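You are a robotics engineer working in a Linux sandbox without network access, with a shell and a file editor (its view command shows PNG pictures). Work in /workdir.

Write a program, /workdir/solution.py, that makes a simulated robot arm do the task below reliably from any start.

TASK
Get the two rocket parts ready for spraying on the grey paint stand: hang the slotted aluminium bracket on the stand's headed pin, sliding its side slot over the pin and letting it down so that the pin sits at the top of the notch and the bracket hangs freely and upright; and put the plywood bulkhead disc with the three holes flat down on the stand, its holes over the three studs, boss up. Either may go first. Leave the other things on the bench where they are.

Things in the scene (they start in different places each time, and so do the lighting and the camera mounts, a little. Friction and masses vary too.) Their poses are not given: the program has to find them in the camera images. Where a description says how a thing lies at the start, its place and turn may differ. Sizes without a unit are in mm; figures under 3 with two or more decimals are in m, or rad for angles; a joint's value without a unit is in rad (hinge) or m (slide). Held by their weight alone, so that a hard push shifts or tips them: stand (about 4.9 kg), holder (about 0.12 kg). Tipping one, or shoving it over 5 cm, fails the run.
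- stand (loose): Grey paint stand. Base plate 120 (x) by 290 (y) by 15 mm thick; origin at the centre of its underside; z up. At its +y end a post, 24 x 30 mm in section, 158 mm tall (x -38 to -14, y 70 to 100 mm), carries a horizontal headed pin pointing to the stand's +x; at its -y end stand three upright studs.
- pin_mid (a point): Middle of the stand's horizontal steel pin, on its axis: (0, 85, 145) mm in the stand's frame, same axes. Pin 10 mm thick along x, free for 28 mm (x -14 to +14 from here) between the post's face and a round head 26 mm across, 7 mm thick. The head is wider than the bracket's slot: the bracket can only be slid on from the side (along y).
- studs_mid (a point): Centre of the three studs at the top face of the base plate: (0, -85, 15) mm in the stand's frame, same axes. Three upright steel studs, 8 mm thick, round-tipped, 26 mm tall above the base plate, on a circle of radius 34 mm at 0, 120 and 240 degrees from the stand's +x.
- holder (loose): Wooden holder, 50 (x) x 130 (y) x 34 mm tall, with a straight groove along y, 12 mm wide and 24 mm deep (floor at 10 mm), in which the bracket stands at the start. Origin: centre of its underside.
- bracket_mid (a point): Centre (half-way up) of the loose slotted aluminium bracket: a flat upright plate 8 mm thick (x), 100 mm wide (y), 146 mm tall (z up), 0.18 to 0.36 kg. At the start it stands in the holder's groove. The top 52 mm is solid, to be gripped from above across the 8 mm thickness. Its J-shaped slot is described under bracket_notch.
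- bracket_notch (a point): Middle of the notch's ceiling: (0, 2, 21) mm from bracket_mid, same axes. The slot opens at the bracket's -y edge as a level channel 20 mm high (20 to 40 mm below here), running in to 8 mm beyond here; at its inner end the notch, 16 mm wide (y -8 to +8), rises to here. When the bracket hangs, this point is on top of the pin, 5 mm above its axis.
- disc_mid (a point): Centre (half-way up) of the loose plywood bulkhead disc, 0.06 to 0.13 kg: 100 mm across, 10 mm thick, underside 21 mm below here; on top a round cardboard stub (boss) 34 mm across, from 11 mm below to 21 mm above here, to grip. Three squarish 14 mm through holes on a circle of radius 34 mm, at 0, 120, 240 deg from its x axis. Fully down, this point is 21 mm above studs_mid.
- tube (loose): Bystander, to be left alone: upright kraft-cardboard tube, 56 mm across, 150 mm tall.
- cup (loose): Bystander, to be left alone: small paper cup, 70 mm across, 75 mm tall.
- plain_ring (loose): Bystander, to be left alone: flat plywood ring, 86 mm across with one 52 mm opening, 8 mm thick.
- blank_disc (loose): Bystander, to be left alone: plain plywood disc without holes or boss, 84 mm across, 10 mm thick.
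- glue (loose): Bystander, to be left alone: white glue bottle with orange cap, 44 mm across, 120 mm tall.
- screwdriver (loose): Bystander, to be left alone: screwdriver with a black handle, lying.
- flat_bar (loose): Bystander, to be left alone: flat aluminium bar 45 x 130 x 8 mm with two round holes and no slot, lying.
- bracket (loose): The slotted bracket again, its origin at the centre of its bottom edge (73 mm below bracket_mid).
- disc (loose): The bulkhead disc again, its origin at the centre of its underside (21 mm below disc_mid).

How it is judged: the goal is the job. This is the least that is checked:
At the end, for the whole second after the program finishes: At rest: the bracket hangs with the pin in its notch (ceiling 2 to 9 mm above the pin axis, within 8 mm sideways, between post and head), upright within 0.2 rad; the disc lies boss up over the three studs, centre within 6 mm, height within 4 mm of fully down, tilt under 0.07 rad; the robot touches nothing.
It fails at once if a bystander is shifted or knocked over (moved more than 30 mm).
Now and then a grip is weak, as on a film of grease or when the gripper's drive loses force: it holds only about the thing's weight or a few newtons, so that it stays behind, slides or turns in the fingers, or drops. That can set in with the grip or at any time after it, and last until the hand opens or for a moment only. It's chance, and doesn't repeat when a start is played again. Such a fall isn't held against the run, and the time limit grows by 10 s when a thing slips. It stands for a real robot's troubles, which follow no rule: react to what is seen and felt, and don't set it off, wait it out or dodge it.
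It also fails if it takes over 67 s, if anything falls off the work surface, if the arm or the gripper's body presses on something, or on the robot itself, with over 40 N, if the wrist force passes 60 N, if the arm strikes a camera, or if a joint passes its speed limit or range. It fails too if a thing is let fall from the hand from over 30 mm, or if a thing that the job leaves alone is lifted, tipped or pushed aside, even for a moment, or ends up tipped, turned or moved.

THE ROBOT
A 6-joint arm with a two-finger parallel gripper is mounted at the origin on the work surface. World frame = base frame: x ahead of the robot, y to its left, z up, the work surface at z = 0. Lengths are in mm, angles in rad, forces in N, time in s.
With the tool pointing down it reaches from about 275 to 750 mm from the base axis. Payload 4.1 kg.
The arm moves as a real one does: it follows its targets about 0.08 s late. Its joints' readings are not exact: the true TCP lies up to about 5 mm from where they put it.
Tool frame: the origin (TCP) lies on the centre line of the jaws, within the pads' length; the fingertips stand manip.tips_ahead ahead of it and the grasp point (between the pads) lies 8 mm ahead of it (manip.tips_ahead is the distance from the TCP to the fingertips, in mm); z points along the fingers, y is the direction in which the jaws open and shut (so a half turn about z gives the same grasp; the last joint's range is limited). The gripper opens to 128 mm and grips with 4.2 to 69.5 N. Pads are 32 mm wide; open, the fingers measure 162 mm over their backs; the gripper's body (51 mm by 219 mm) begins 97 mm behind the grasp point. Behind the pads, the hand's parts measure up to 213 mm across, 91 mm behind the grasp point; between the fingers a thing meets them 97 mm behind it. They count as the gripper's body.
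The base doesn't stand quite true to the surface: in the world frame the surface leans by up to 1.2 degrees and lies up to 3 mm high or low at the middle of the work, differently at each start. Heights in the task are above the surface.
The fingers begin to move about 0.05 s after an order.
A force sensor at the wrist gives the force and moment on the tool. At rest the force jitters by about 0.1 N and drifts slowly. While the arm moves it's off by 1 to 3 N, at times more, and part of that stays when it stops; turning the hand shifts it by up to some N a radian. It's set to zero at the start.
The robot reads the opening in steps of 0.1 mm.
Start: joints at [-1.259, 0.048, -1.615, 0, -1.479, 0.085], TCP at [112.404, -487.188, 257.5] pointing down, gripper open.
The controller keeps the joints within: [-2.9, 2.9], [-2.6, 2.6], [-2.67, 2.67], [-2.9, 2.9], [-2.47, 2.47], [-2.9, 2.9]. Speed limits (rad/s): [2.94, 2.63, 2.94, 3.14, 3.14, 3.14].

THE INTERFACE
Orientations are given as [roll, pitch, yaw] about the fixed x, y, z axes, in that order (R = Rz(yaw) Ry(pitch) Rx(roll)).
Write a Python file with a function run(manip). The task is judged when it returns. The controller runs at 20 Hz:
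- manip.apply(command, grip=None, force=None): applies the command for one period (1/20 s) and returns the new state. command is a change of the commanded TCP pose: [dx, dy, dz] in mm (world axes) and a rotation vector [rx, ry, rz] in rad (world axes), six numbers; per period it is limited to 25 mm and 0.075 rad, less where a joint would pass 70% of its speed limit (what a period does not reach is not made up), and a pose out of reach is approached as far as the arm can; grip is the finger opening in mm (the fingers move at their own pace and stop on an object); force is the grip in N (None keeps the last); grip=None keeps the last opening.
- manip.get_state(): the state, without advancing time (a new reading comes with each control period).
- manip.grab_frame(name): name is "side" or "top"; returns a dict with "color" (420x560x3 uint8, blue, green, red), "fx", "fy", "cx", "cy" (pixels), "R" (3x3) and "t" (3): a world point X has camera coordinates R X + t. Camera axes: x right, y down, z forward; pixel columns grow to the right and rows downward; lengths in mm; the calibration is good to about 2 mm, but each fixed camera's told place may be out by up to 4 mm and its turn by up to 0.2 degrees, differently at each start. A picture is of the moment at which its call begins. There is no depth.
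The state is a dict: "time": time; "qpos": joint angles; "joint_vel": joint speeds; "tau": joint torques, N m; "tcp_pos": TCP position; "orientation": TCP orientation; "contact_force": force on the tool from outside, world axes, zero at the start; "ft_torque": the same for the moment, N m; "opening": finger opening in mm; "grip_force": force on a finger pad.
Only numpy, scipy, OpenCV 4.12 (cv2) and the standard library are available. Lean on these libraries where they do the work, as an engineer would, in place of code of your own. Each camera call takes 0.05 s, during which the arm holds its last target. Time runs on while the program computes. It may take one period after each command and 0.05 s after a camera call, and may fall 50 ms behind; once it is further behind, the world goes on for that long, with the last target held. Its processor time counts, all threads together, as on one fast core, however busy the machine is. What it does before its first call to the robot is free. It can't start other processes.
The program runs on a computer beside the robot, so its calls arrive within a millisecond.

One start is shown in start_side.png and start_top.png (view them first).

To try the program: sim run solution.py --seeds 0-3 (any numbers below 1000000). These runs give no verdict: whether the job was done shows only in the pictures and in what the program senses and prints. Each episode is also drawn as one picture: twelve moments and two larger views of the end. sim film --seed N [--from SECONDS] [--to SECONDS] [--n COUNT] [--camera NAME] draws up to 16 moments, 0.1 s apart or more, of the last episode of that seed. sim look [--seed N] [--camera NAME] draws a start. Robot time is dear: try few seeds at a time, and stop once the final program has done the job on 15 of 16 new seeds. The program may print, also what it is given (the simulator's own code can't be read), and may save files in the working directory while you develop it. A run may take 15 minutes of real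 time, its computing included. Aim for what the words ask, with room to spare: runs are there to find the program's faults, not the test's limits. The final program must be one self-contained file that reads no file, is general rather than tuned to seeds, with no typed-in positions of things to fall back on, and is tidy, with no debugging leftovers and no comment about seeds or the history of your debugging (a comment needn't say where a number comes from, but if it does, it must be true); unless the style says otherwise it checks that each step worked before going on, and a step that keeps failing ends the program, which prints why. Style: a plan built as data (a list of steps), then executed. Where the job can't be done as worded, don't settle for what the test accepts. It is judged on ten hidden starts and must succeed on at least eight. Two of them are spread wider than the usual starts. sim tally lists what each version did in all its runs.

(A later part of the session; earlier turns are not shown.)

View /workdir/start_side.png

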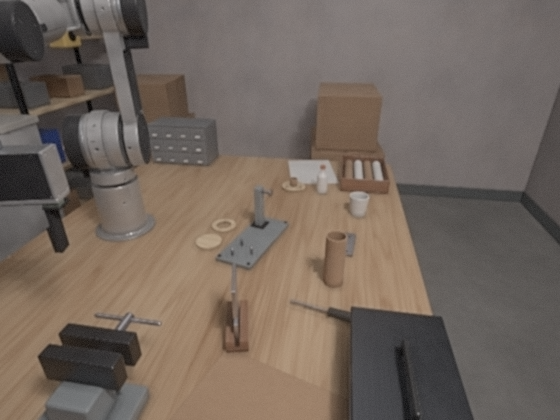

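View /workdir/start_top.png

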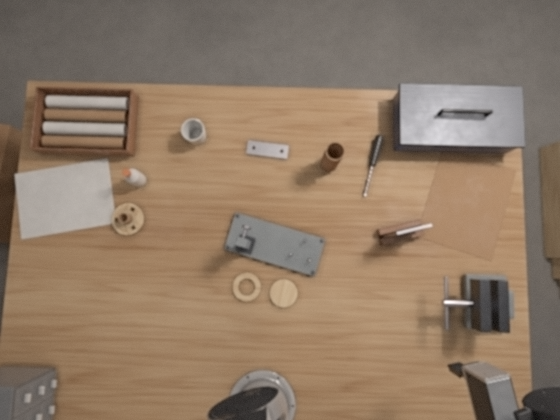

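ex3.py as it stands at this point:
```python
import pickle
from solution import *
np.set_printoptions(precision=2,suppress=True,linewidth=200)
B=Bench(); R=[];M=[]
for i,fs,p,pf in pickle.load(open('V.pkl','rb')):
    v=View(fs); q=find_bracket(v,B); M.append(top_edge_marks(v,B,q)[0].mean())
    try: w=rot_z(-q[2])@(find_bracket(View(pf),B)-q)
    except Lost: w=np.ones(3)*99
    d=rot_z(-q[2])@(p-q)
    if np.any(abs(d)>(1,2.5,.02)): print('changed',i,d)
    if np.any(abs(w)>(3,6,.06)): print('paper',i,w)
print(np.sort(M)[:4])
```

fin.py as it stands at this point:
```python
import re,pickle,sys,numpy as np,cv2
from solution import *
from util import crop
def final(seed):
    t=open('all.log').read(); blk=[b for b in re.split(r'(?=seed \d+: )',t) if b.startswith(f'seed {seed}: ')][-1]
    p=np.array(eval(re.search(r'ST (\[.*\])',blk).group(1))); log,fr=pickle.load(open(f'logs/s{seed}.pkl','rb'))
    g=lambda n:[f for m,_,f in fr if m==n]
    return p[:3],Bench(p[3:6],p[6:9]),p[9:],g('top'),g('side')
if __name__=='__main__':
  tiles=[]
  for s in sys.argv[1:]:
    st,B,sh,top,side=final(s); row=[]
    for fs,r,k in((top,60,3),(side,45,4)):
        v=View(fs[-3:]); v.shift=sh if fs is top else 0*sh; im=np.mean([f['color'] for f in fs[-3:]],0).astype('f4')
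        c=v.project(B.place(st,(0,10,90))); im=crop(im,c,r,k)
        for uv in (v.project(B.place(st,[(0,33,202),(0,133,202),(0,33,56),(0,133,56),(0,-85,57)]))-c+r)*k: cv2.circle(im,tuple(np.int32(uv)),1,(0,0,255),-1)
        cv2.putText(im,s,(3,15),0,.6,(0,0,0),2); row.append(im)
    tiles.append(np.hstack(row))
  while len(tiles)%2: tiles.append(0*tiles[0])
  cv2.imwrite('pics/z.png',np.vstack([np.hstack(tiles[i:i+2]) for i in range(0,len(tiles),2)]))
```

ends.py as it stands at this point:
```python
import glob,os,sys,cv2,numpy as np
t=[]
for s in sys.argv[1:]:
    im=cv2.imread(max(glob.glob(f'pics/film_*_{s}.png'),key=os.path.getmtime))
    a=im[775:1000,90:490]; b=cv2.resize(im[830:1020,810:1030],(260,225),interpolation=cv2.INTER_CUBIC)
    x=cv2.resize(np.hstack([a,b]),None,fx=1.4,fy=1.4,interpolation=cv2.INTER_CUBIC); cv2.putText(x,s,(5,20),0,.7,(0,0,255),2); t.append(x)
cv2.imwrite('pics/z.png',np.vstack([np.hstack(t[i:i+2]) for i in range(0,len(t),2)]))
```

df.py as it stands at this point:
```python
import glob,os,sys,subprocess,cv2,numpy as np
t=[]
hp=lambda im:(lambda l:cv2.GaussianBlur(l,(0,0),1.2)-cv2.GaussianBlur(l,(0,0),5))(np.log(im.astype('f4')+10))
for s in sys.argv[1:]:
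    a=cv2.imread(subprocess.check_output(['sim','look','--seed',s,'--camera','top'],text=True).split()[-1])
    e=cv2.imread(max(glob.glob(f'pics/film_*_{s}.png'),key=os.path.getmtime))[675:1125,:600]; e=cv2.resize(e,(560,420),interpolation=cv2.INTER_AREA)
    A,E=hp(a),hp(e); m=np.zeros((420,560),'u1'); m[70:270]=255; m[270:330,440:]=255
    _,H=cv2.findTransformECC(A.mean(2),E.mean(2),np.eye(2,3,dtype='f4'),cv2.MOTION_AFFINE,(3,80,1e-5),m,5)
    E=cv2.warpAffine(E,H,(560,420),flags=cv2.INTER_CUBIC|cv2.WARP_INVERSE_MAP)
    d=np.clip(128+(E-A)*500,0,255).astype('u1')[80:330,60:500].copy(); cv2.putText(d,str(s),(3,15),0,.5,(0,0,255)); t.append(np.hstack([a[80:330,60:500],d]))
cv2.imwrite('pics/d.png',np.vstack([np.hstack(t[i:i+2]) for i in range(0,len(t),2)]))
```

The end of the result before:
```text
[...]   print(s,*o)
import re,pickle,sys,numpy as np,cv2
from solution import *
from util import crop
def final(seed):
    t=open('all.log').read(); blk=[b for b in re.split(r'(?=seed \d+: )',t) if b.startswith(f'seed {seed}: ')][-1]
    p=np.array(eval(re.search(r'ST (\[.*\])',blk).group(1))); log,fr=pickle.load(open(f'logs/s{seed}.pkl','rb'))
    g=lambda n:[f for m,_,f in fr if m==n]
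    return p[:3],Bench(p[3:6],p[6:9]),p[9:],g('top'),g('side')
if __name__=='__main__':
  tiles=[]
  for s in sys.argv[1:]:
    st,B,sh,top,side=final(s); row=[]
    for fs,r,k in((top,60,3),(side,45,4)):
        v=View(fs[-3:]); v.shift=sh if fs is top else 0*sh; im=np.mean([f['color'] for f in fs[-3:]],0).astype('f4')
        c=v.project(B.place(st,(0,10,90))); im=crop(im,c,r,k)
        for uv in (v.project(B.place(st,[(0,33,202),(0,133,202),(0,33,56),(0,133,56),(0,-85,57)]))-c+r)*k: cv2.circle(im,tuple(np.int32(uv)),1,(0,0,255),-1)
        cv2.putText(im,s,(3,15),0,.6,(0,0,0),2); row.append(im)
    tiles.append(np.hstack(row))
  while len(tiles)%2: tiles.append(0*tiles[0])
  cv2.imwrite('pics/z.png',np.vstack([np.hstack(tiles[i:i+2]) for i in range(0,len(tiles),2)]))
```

```bash
cd /workdir && python3 ex3.py; ls logs; cat > hk2.py <<'E'
from fin import *
import glob
class J(Job):
    def __init__(s): pass
for f in sorted(glob.glob('logs/s*.pkl')):
    s=f[6:-4]
    try: st,B,sh,top,side=final(s)
    except Exception as e: continue
    j=J(); j.stand,j.bench=st,B; o=[]
    for fs in (top[-3:],top[:3]):
        v=View(fs); v.shift=sh; o.append(bool(j.hangs(v)))
    print(s,o,len(top),end='; ')
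E
python3 hk2.py
```

View /workdir/pics/z.png

```text
paper 103 [-19.64  -4.81  -0.04]
changed 112 [  1.63 -25.32   0.07]
paper 112 [  1.06 -27.54   0.11]
paper 130 [-8.87 -1.4  -0.22]
changed 131 [ 1.24 -2.57 -0.05]
changed 139 [-22.56   7.98   0.03]
paper 139 [-19.76   5.16  -0.04]
paper 9 [-1.29 -4.38  0.07]
[0.49 0.5  0.53 0.55]
s0.pkl
s1.pkl
s10.pkl
s105.pkl
s107.pkl
s11.pkl
s12.pkl
s13.pkl
s15.pkl
s16.pkl
s17.pkl
s18.pkl
s19.pkl
s2.pkl
s20.pkl
s21.pkl
s22.pkl
s23.pkl
s3.pkl
s4.pkl
s5.pkl
s6.pkl
s7.pkl
s8.pkl
s9.pkl
10 [True, False] 6; 105 [True, False] 18; 107 [True, False] 18; 11 [True, False] 6; 12 [True, False] 6; 16 [True, False] 18; 17 [True, False] 6; 19 [True, False] 21; 20 [True, False] 18; 21 [True, False] 18; 22 [True, False] 18; 23 [True, False] 18; 4 [True, False] 6; 5 [True, False] 6; 6 [True, False] 6; 7 [True, False] 6; 8 [True, False] 6; 9 [True, False] 6;
```

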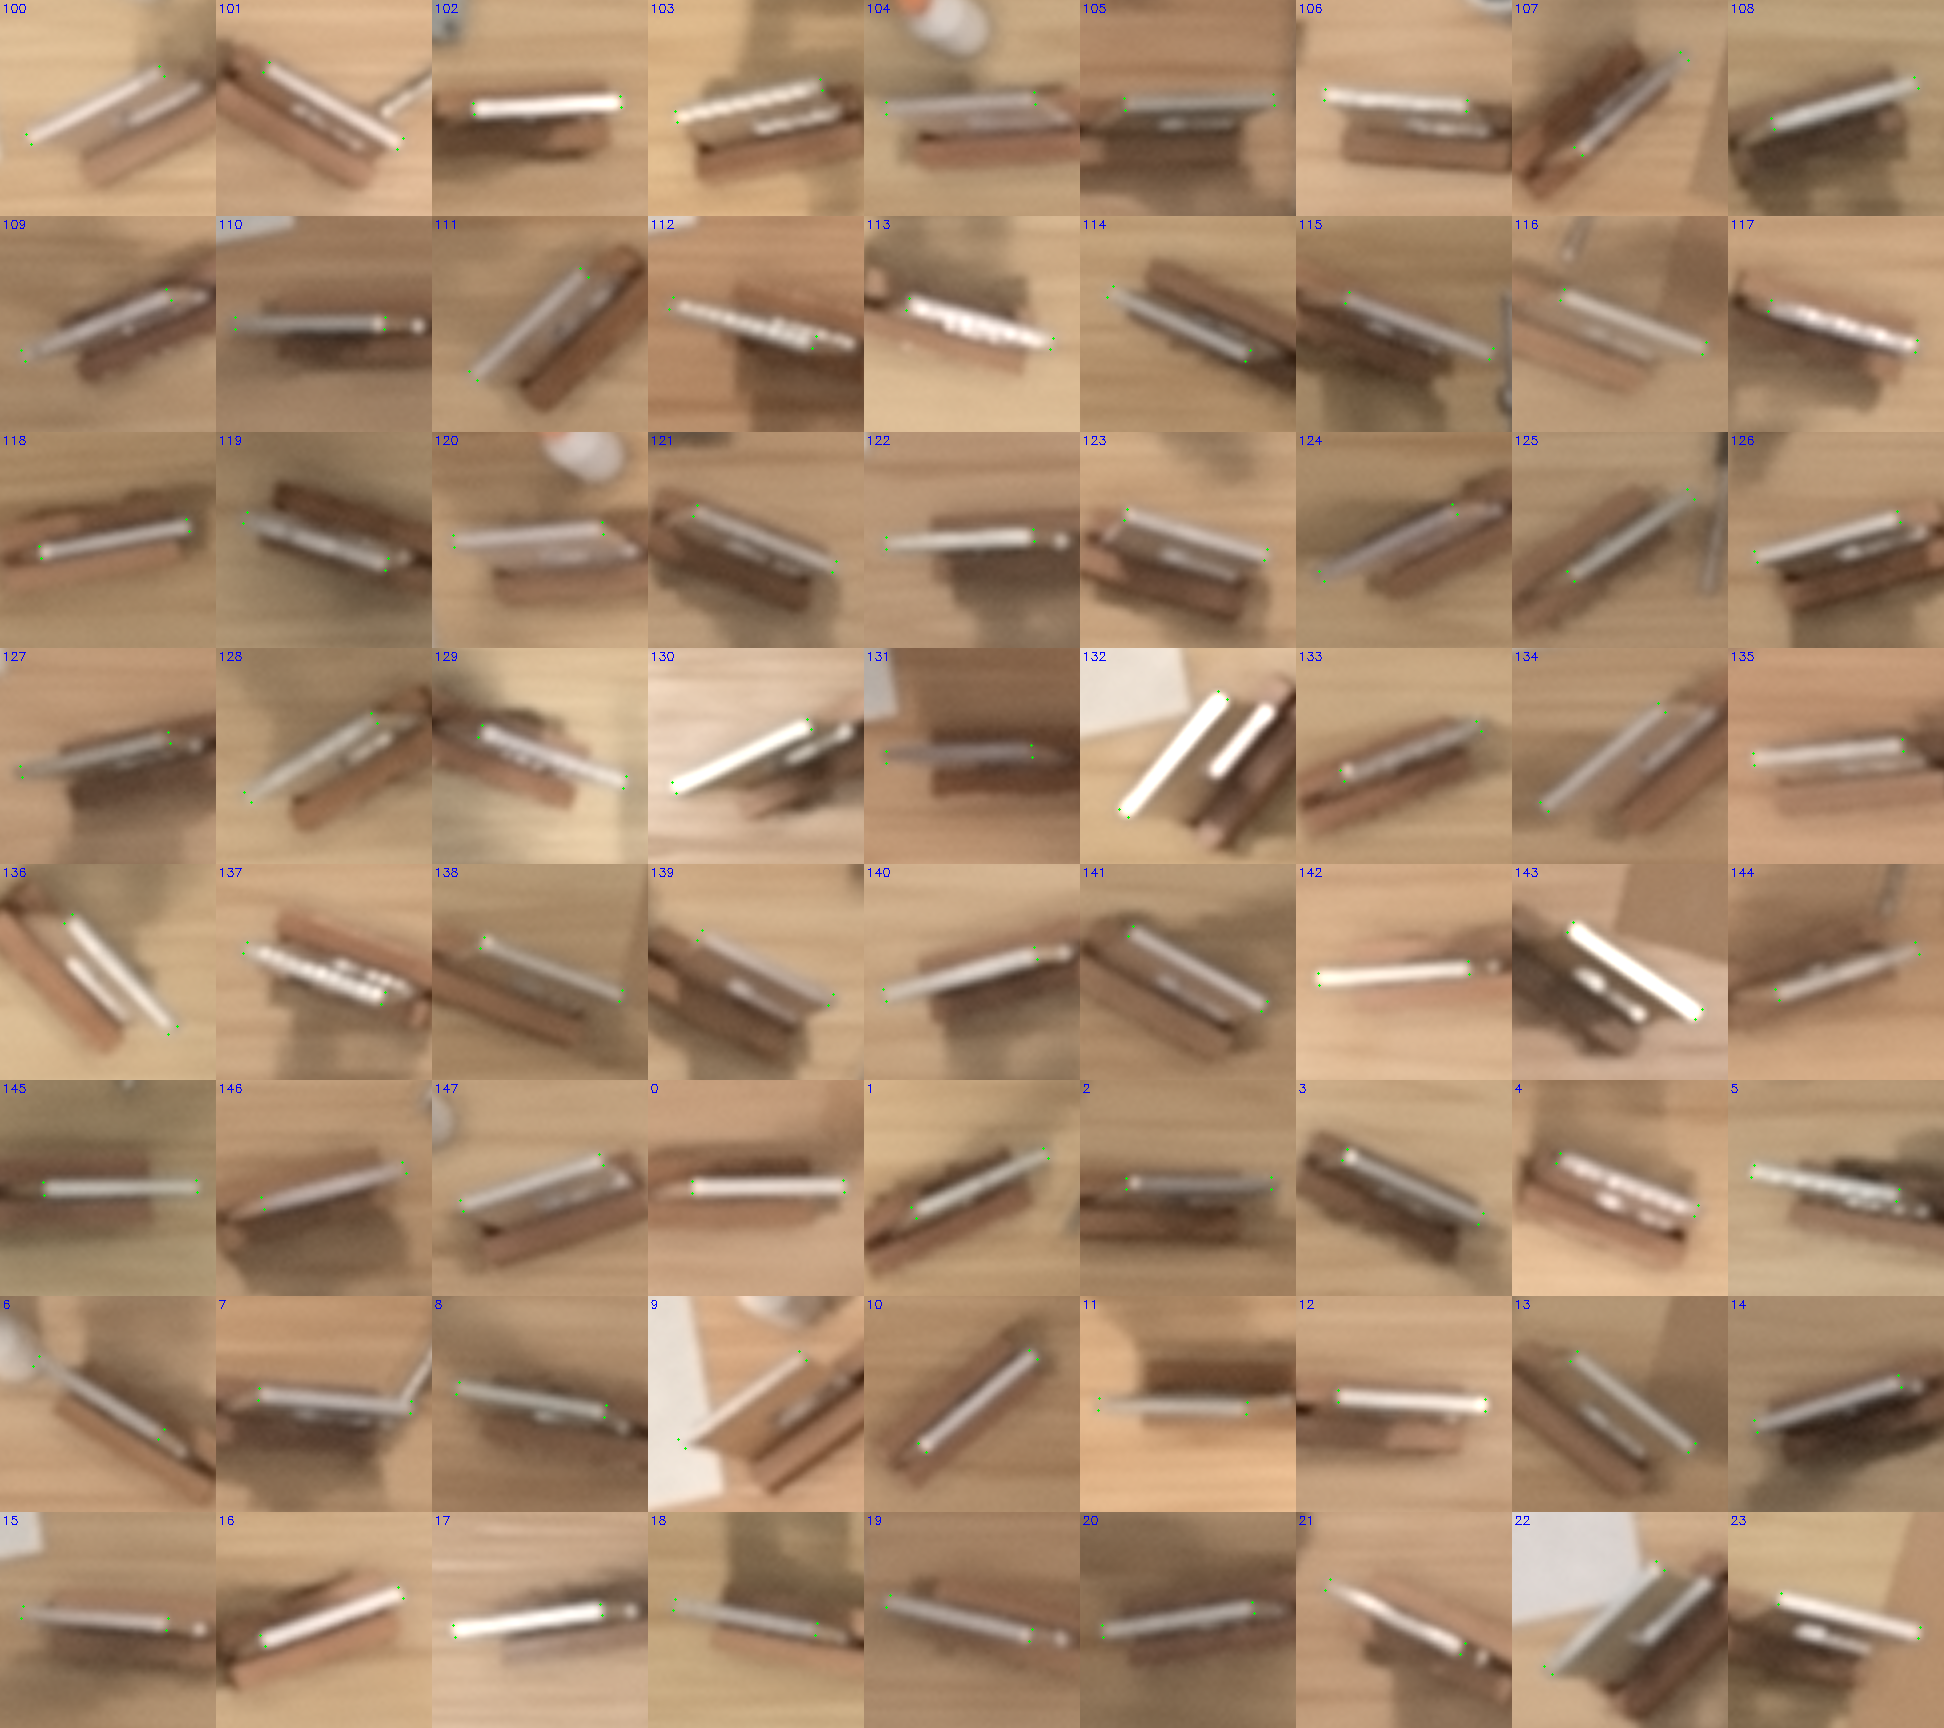

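```bash
cd /workdir && awk 'length>120' solution.py; sim run solution.py --seeds 105,112 | grep -v -e printed -e drawn; sim tally solution.py | tail -2; python3 ends.py 105 112; python3 df.py 105 112
```

View /workdir/pics/z.png

```text
seed 105: ran (44.91 s, 2.01 s of it while the program computed)
  peaks (forces smoothed over 0.04 s; joint_speed as a share of its limit): {'wrist_N': 22.06, 'joint_speed': 0.52}
    0.0 s: survey: done
    15.9 s: feel stand: done
    20.4 s: grip bracket: done
    24.2 s: carry bracket: done
    27.2 s: slide bracket on: done
    29.6 s: let bracket down: done
    34.9 s: grip disc: done
    38.4 s: carry disc: done
    41.1 s: seat disc: done
    43.5 s: inspect: done
    The bracket hangs on the pin and the disc is down over the studs.
seed 112: ran (43.99 s, 2.04 s of it while the program computed)
  peaks (forces smoothed over 0.04 s; joint_speed as a share of its limit): {'wrist_N': 27.98, 'joint_speed': 0.49}
    0.0 s: survey: done
    16.7 s: feel stand: done
    21.4 s: grip bracket: done
    23.6 s: carry bracket: done
    26.8 s: slide bracket on: done
    29.3 s: let bracket down: done
    35.0 s: grip disc: done
    37.6 s: carry disc: done
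    40.3 s: seat disc: done
    42.5 s: inspect: done
    The bracket hangs on the pin and the disc is down over the studs.
2 run
version 18, dev.py: 1 runs, on seeds 105; peak wrist force 24 N, highest fall 0 mm, largest shift of a thing to be left alone 30 mm
version 19, solution.py as it stands: 2 runs, on seeds 105,112; peak wrist force 28 N, highest fall 0 mm, largest shift of a thing to be left alone 2 mm
```

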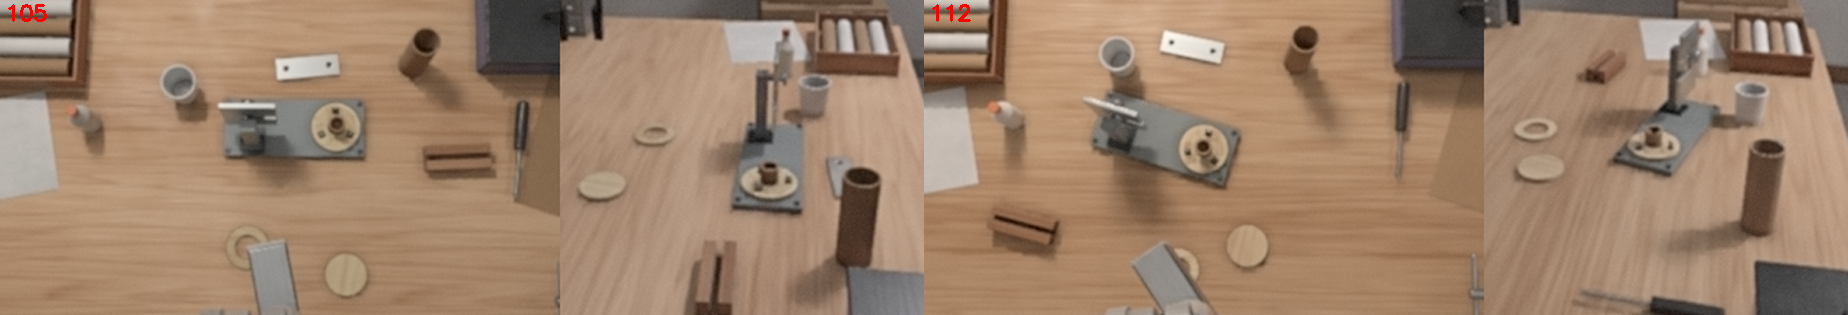

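```bash
cd /workdir && sim run solution.py --seeds 300-307 | grep -v -e ': done' -e printed -e drawn; sim tally solution.py | tail -1; python3 ends.py 300 301 302 303 304 305 306 307; python3 df.py 300 301 302 303 304 305 306 307
```

View /workdir/pics/z.png

```text
seed 300: ran (44.47 s, 1.87 s of it while the program computed)
  peaks (forces smoothed over 0.04 s; joint_speed as a share of its limit): {'wrist_N': 32.15, 'joint_speed': 0.46}
    The bracket hangs on the pin and the disc is down over the studs.
seed 301: ran (45.78 s, 2.02 s of it while the program computed)
  peaks (forces smoothed over 0.04 s; joint_speed as a share of its limit): {'wrist_N': 25.87, 'joint_speed': 0.52}
    The bracket hangs on the pin and the disc is down over the studs.
seed 302: ran (44.13 s, 1.98 s of it while the program computed)
  peaks (forces smoothed over 0.04 s; joint_speed as a share of its limit): {'wrist_N': 25.17, 'joint_speed': 0.55}
    The bracket hangs on the pin and the disc is down over the studs.
seed 303: ran (46.73 s, 1.98 s of it while the program computed)
  peaks (forces smoothed over 0.04 s; joint_speed as a share of its limit): {'wrist_N': 18.18, 'joint_speed': 0.51}
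    The bracket hangs on the pin and the disc is down over the studs.
seed 304: ran (48.38 s, 1.97 s of it while the program computed)
  peaks (forces smoothed over 0.04 s; joint_speed as a share of its limit): {'wrist_N': 26.57, 'joint_speed': 0.52}
    The bracket hangs on the pin and the disc is down over the studs.
seed 305: ran (43.57 s, 1.57 s of it while the program computed)
  peaks (forces smoothed over 0.04 s; joint_speed as a share of its limit): {'wrist_N': 25.83, 'joint_speed': 0.46}
    The bracket hangs on the pin and the disc is down over the studs.
seed 306: ran (44.84 s, 1.84 s of it while the program computed)
  peaks (forces smoothed over 0.04 s; joint_speed as a share of its limit): {'wrist_N': 28.18, 'joint_speed': 0.49}
    The bracket hangs on the pin and the disc is down over the studs.
seed 307: ran (47.05 s, 1.8 s of it while the program computed)
  peaks (forces smoothed over 0.04 s; joint_speed as a share of its limit): {'wrist_N': 28.68, 'joint_speed': 0.48}
    34.7 s: the grip is weak
    The bracket hangs on the pin and the disc is down over the studs.
8 run
version 19, solution.py as it stands: 10 runs, on seeds 105,112,300-307; peak wrist force 32 N, highest fall 0 mm, largest shift of a thing to be left alone 4 mm
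```

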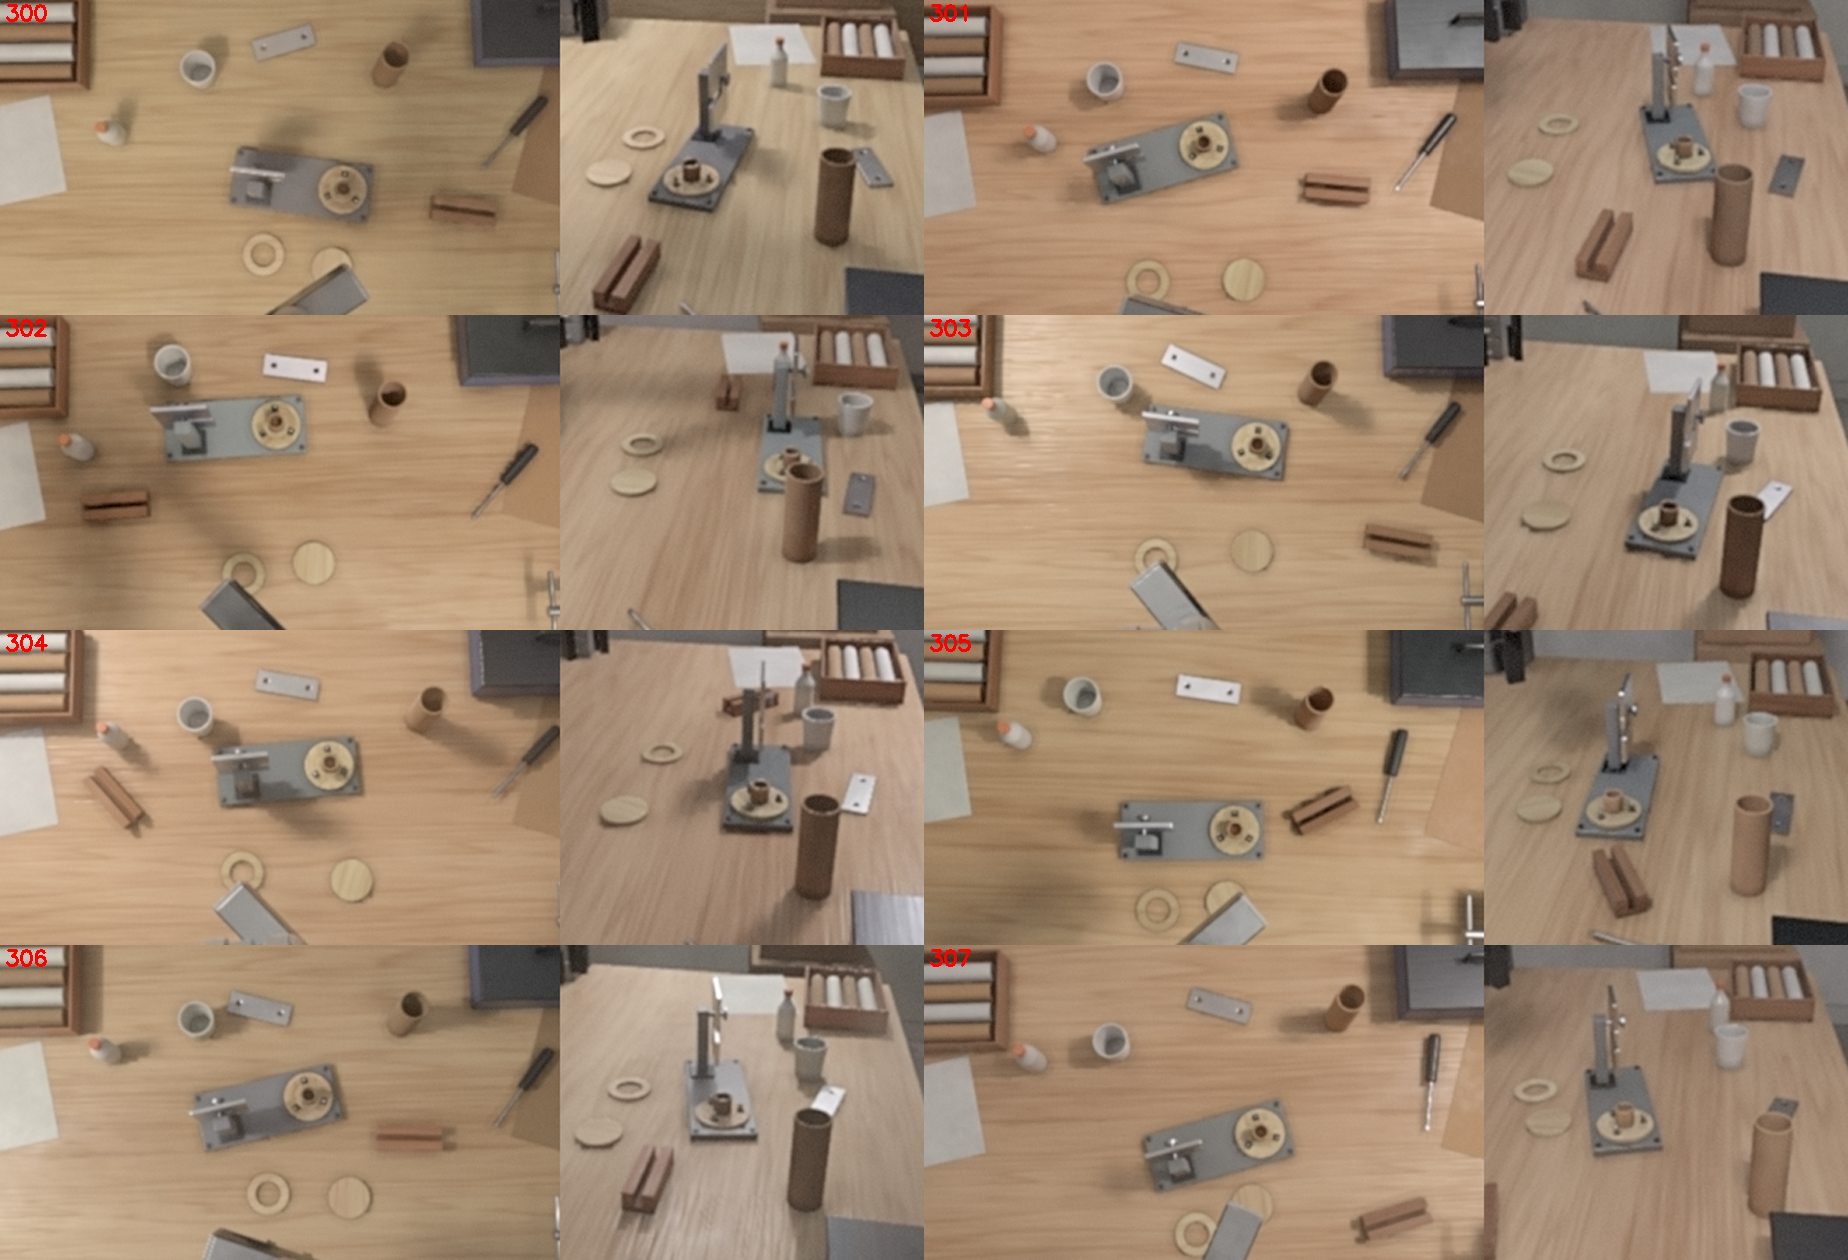

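```bash
cd /workdir && sim run solution.py --seeds 308-315 | grep -v -e ': done' -e printed -e drawn; sim tally solution.py | tail -1; python3 ends.py 308 309 310 311 312 313 314 315; python3 df.py $(seq 300 315)
```

View /workdir/pics/z.png

View /workdir/pics/d.png

```text
seed 308: ran (42.87 s, 1.97 s of it while the program computed)
  peaks (forces smoothed over 0.04 s; joint_speed as a share of its limit): {'wrist_N': 30.58, 'joint_speed': 0.46}
    The bracket hangs on the pin and the disc is down over the studs.
seed 309: ran (43.44 s, 1.99 s of it while the program computed)
  peaks (forces smoothed over 0.04 s; joint_speed as a share of its limit): {'wrist_N': 23.64, 'joint_speed': 0.52}
    The bracket hangs on the pin and the disc is down over the studs.
seed 310: ran (42.81 s, 2.06 s of it while the program computed)
  peaks (forces smoothed over 0.04 s; joint_speed as a share of its limit): {'wrist_N': 16.96, 'joint_speed': 0.53}
    The bracket hangs on the pin and the disc is down over the studs.
seed 311: ran (43.63 s, 2.02 s of it while the program computed)
  peaks (forces smoothed over 0.04 s; joint_speed as a share of its limit): {'wrist_N': 26.29, 'joint_speed': 0.51}
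    The bracket hangs on the pin and the disc is down over the studs.
seed 312: ran (44.42 s, 1.97 s of it while the program computed)
  peaks (forces smoothed over 0.04 s; joint_speed as a share of its limit): {'wrist_N': 19.71, 'joint_speed': 0.49}
    The bracket hangs on the pin and the disc is down over the studs.
seed 313: ran (46.43 s, 1.73 s of it while the program computed)
  peaks (forces smoothed over 0.04 s; joint_speed as a share of its limit): {'wrist_N': 31.78, 'joint_speed': 0.46}
    The bracket hangs on the pin and the disc is down over the studs.
seed 314: ran (42.93 s, 1.98 s of it while the program computed)
  peaks (forces smoothed over 0.04 s; joint_speed as a share of its limit): {'wrist_N': 27.59, 'joint_speed': 0.47}
    The bracket hangs on the pin and the disc is down over the studs.
seed 315: ran (45.37 s, 1.97 s of it while the program computed)
  peaks (forces smoothed over 0.04 s; joint_speed as a share of its limit): {'wrist_N': 23.92, 'joint_speed': 0.54}
    21.2 s: the grip is weak
    35.2 s: the grip is weak
    The bracket hangs on the pin and the disc is down over the studs.
8 run
version 19, solution.py as it stands: 18 runs, on seeds 105,112,300-315; peak wrist force 32 N, highest fall 0 mm, largest shift of a thing to be left alone 5 mm
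```

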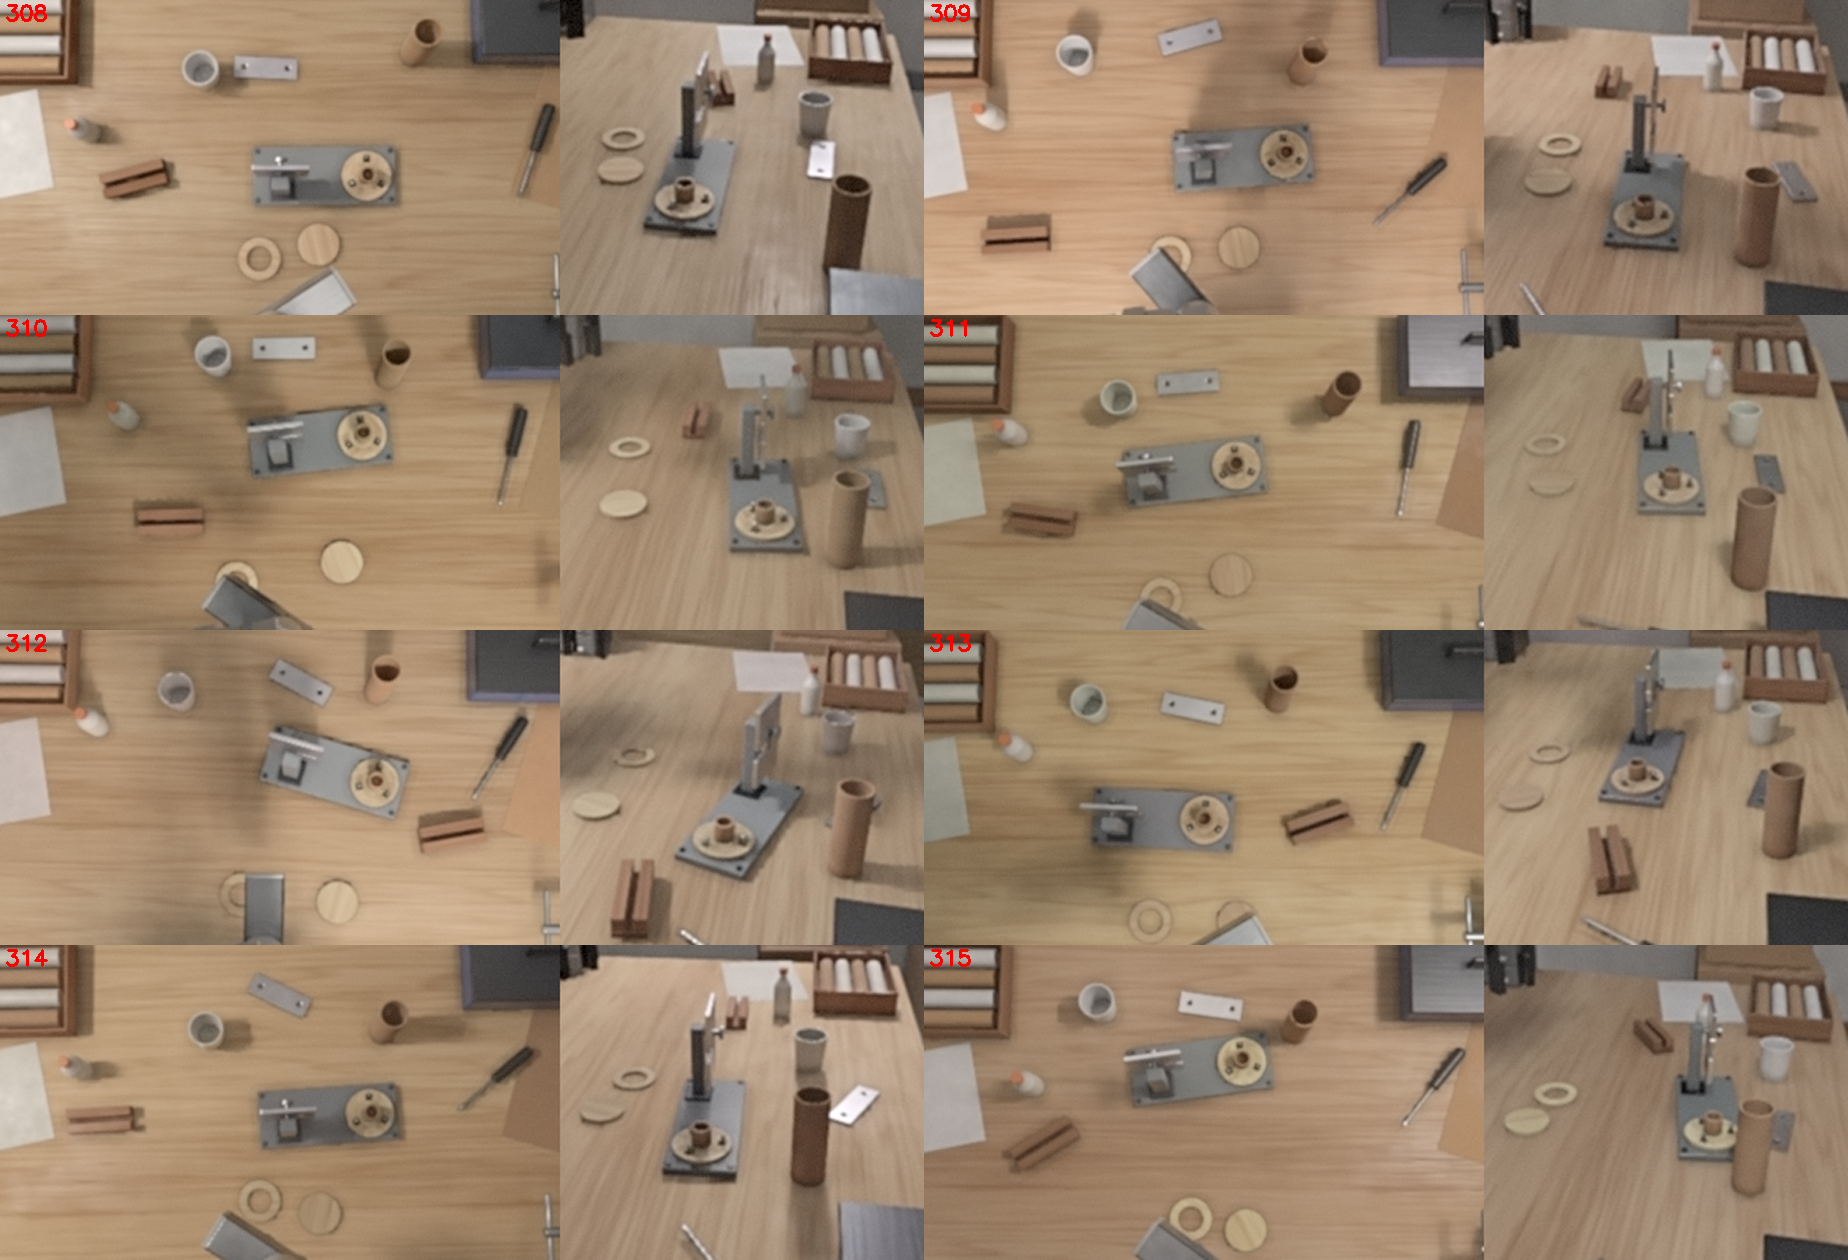

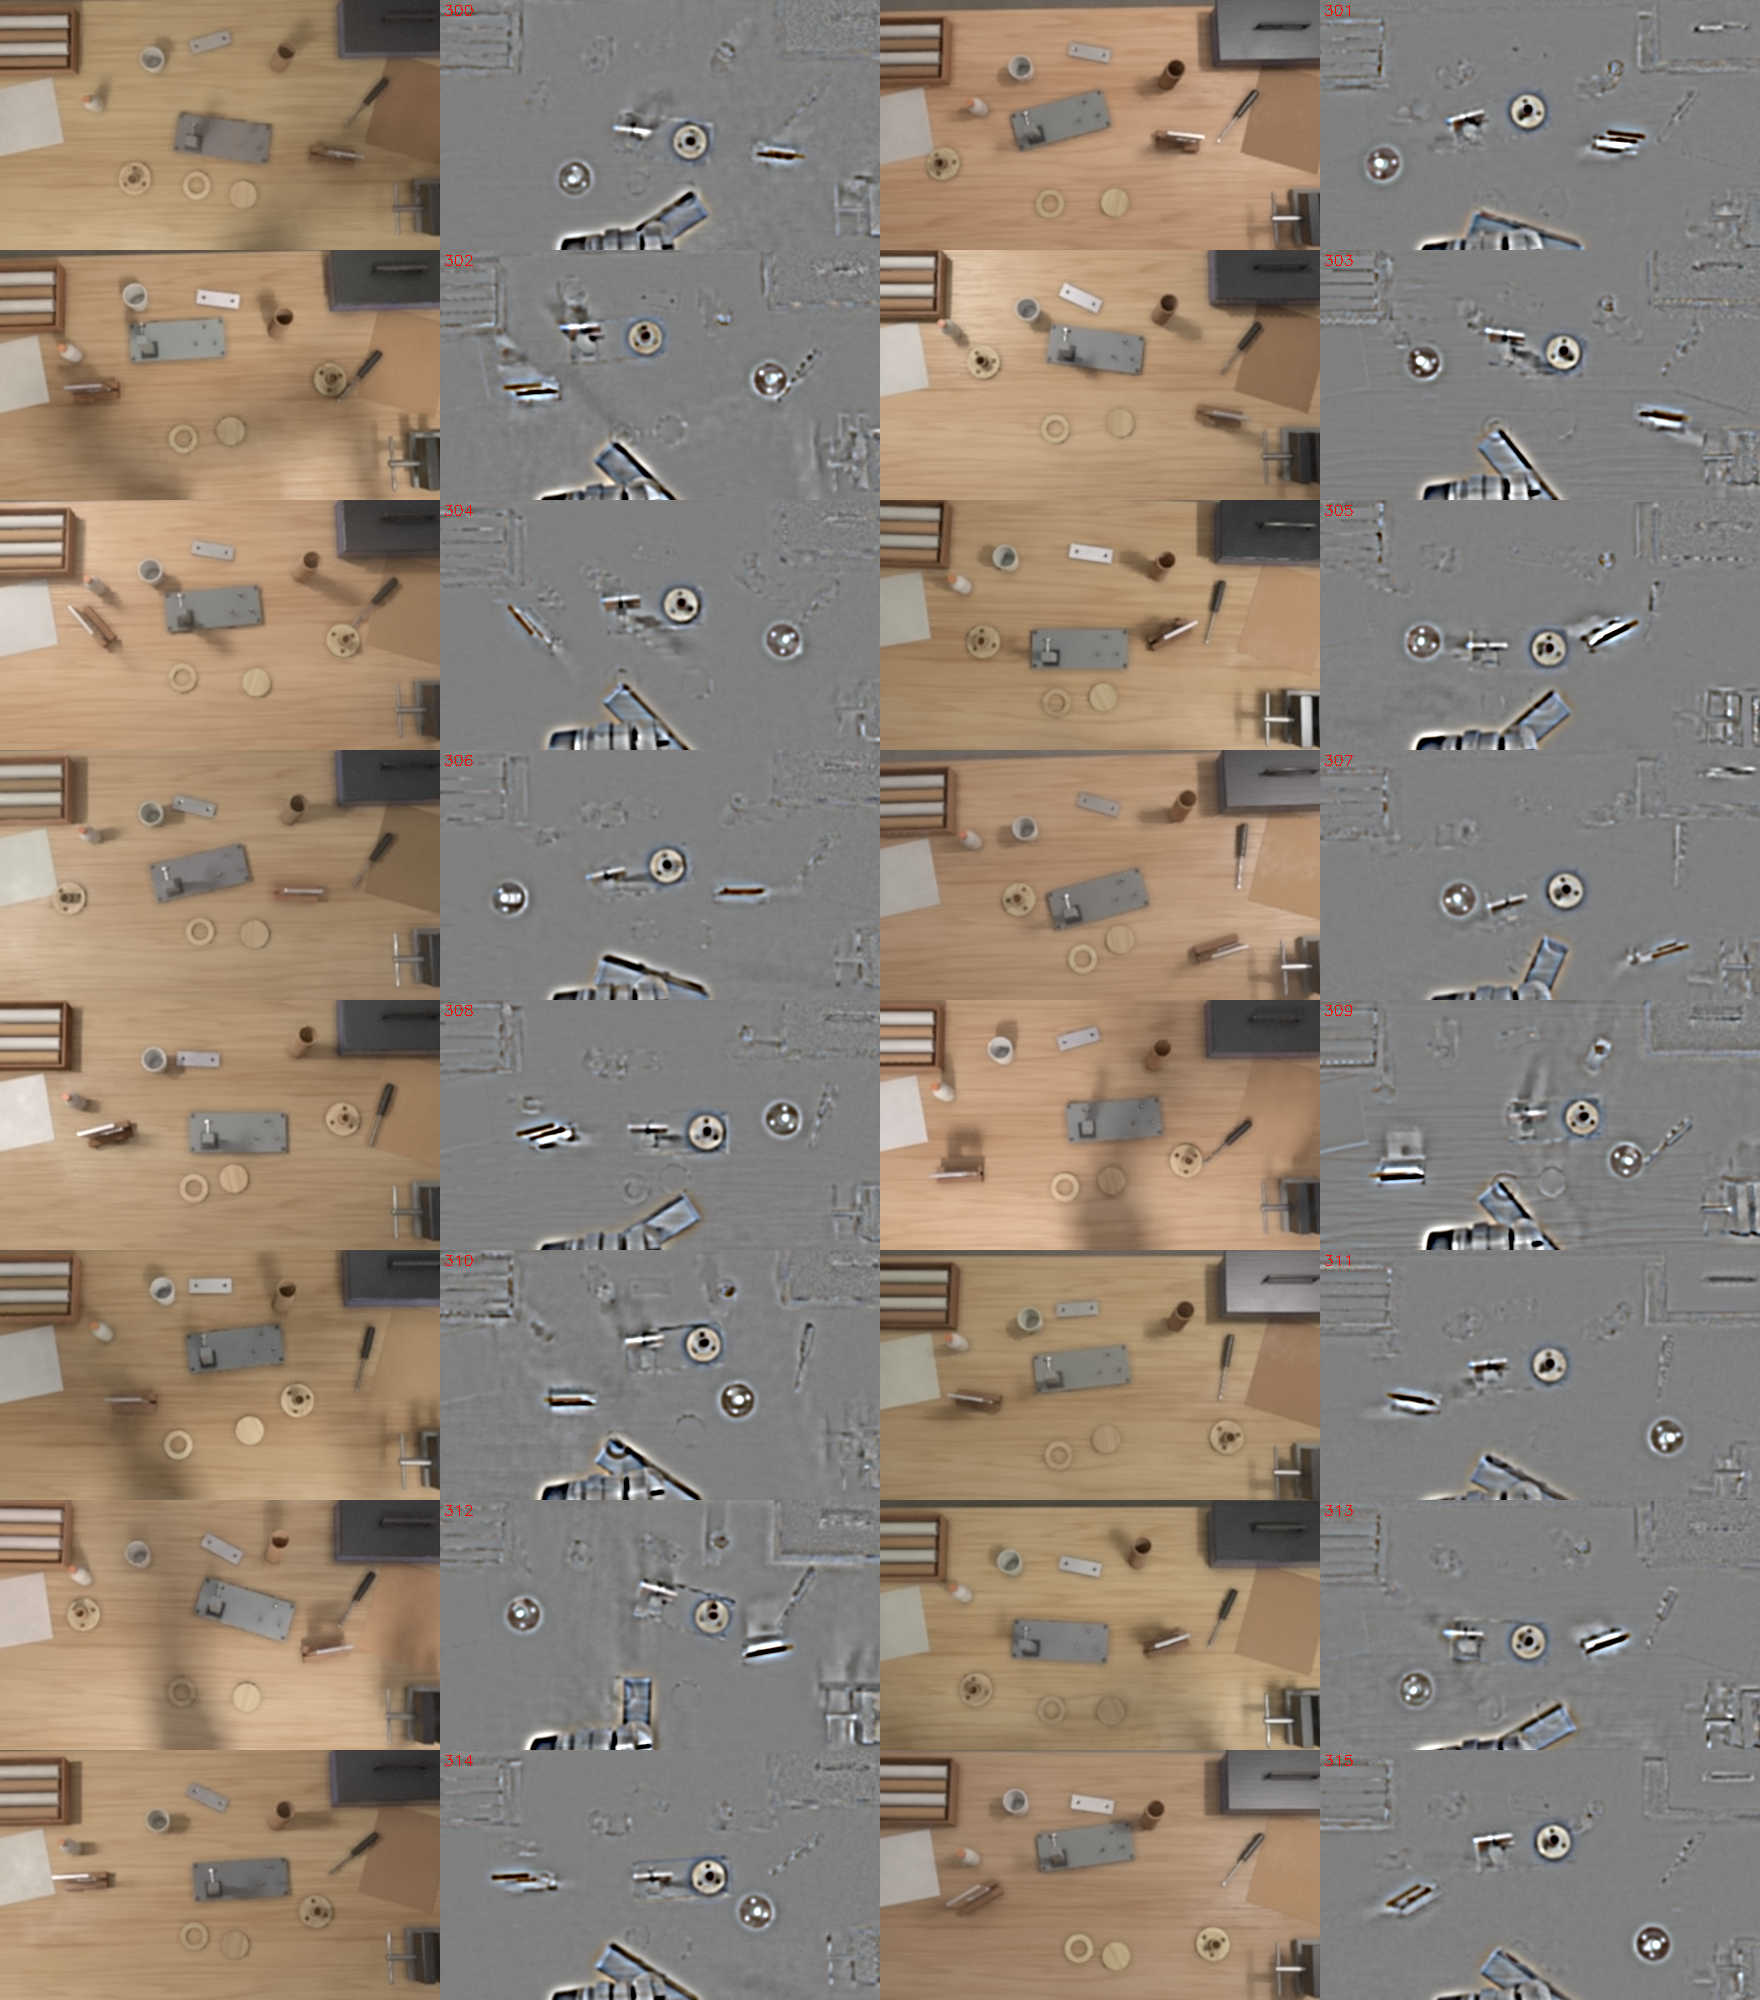

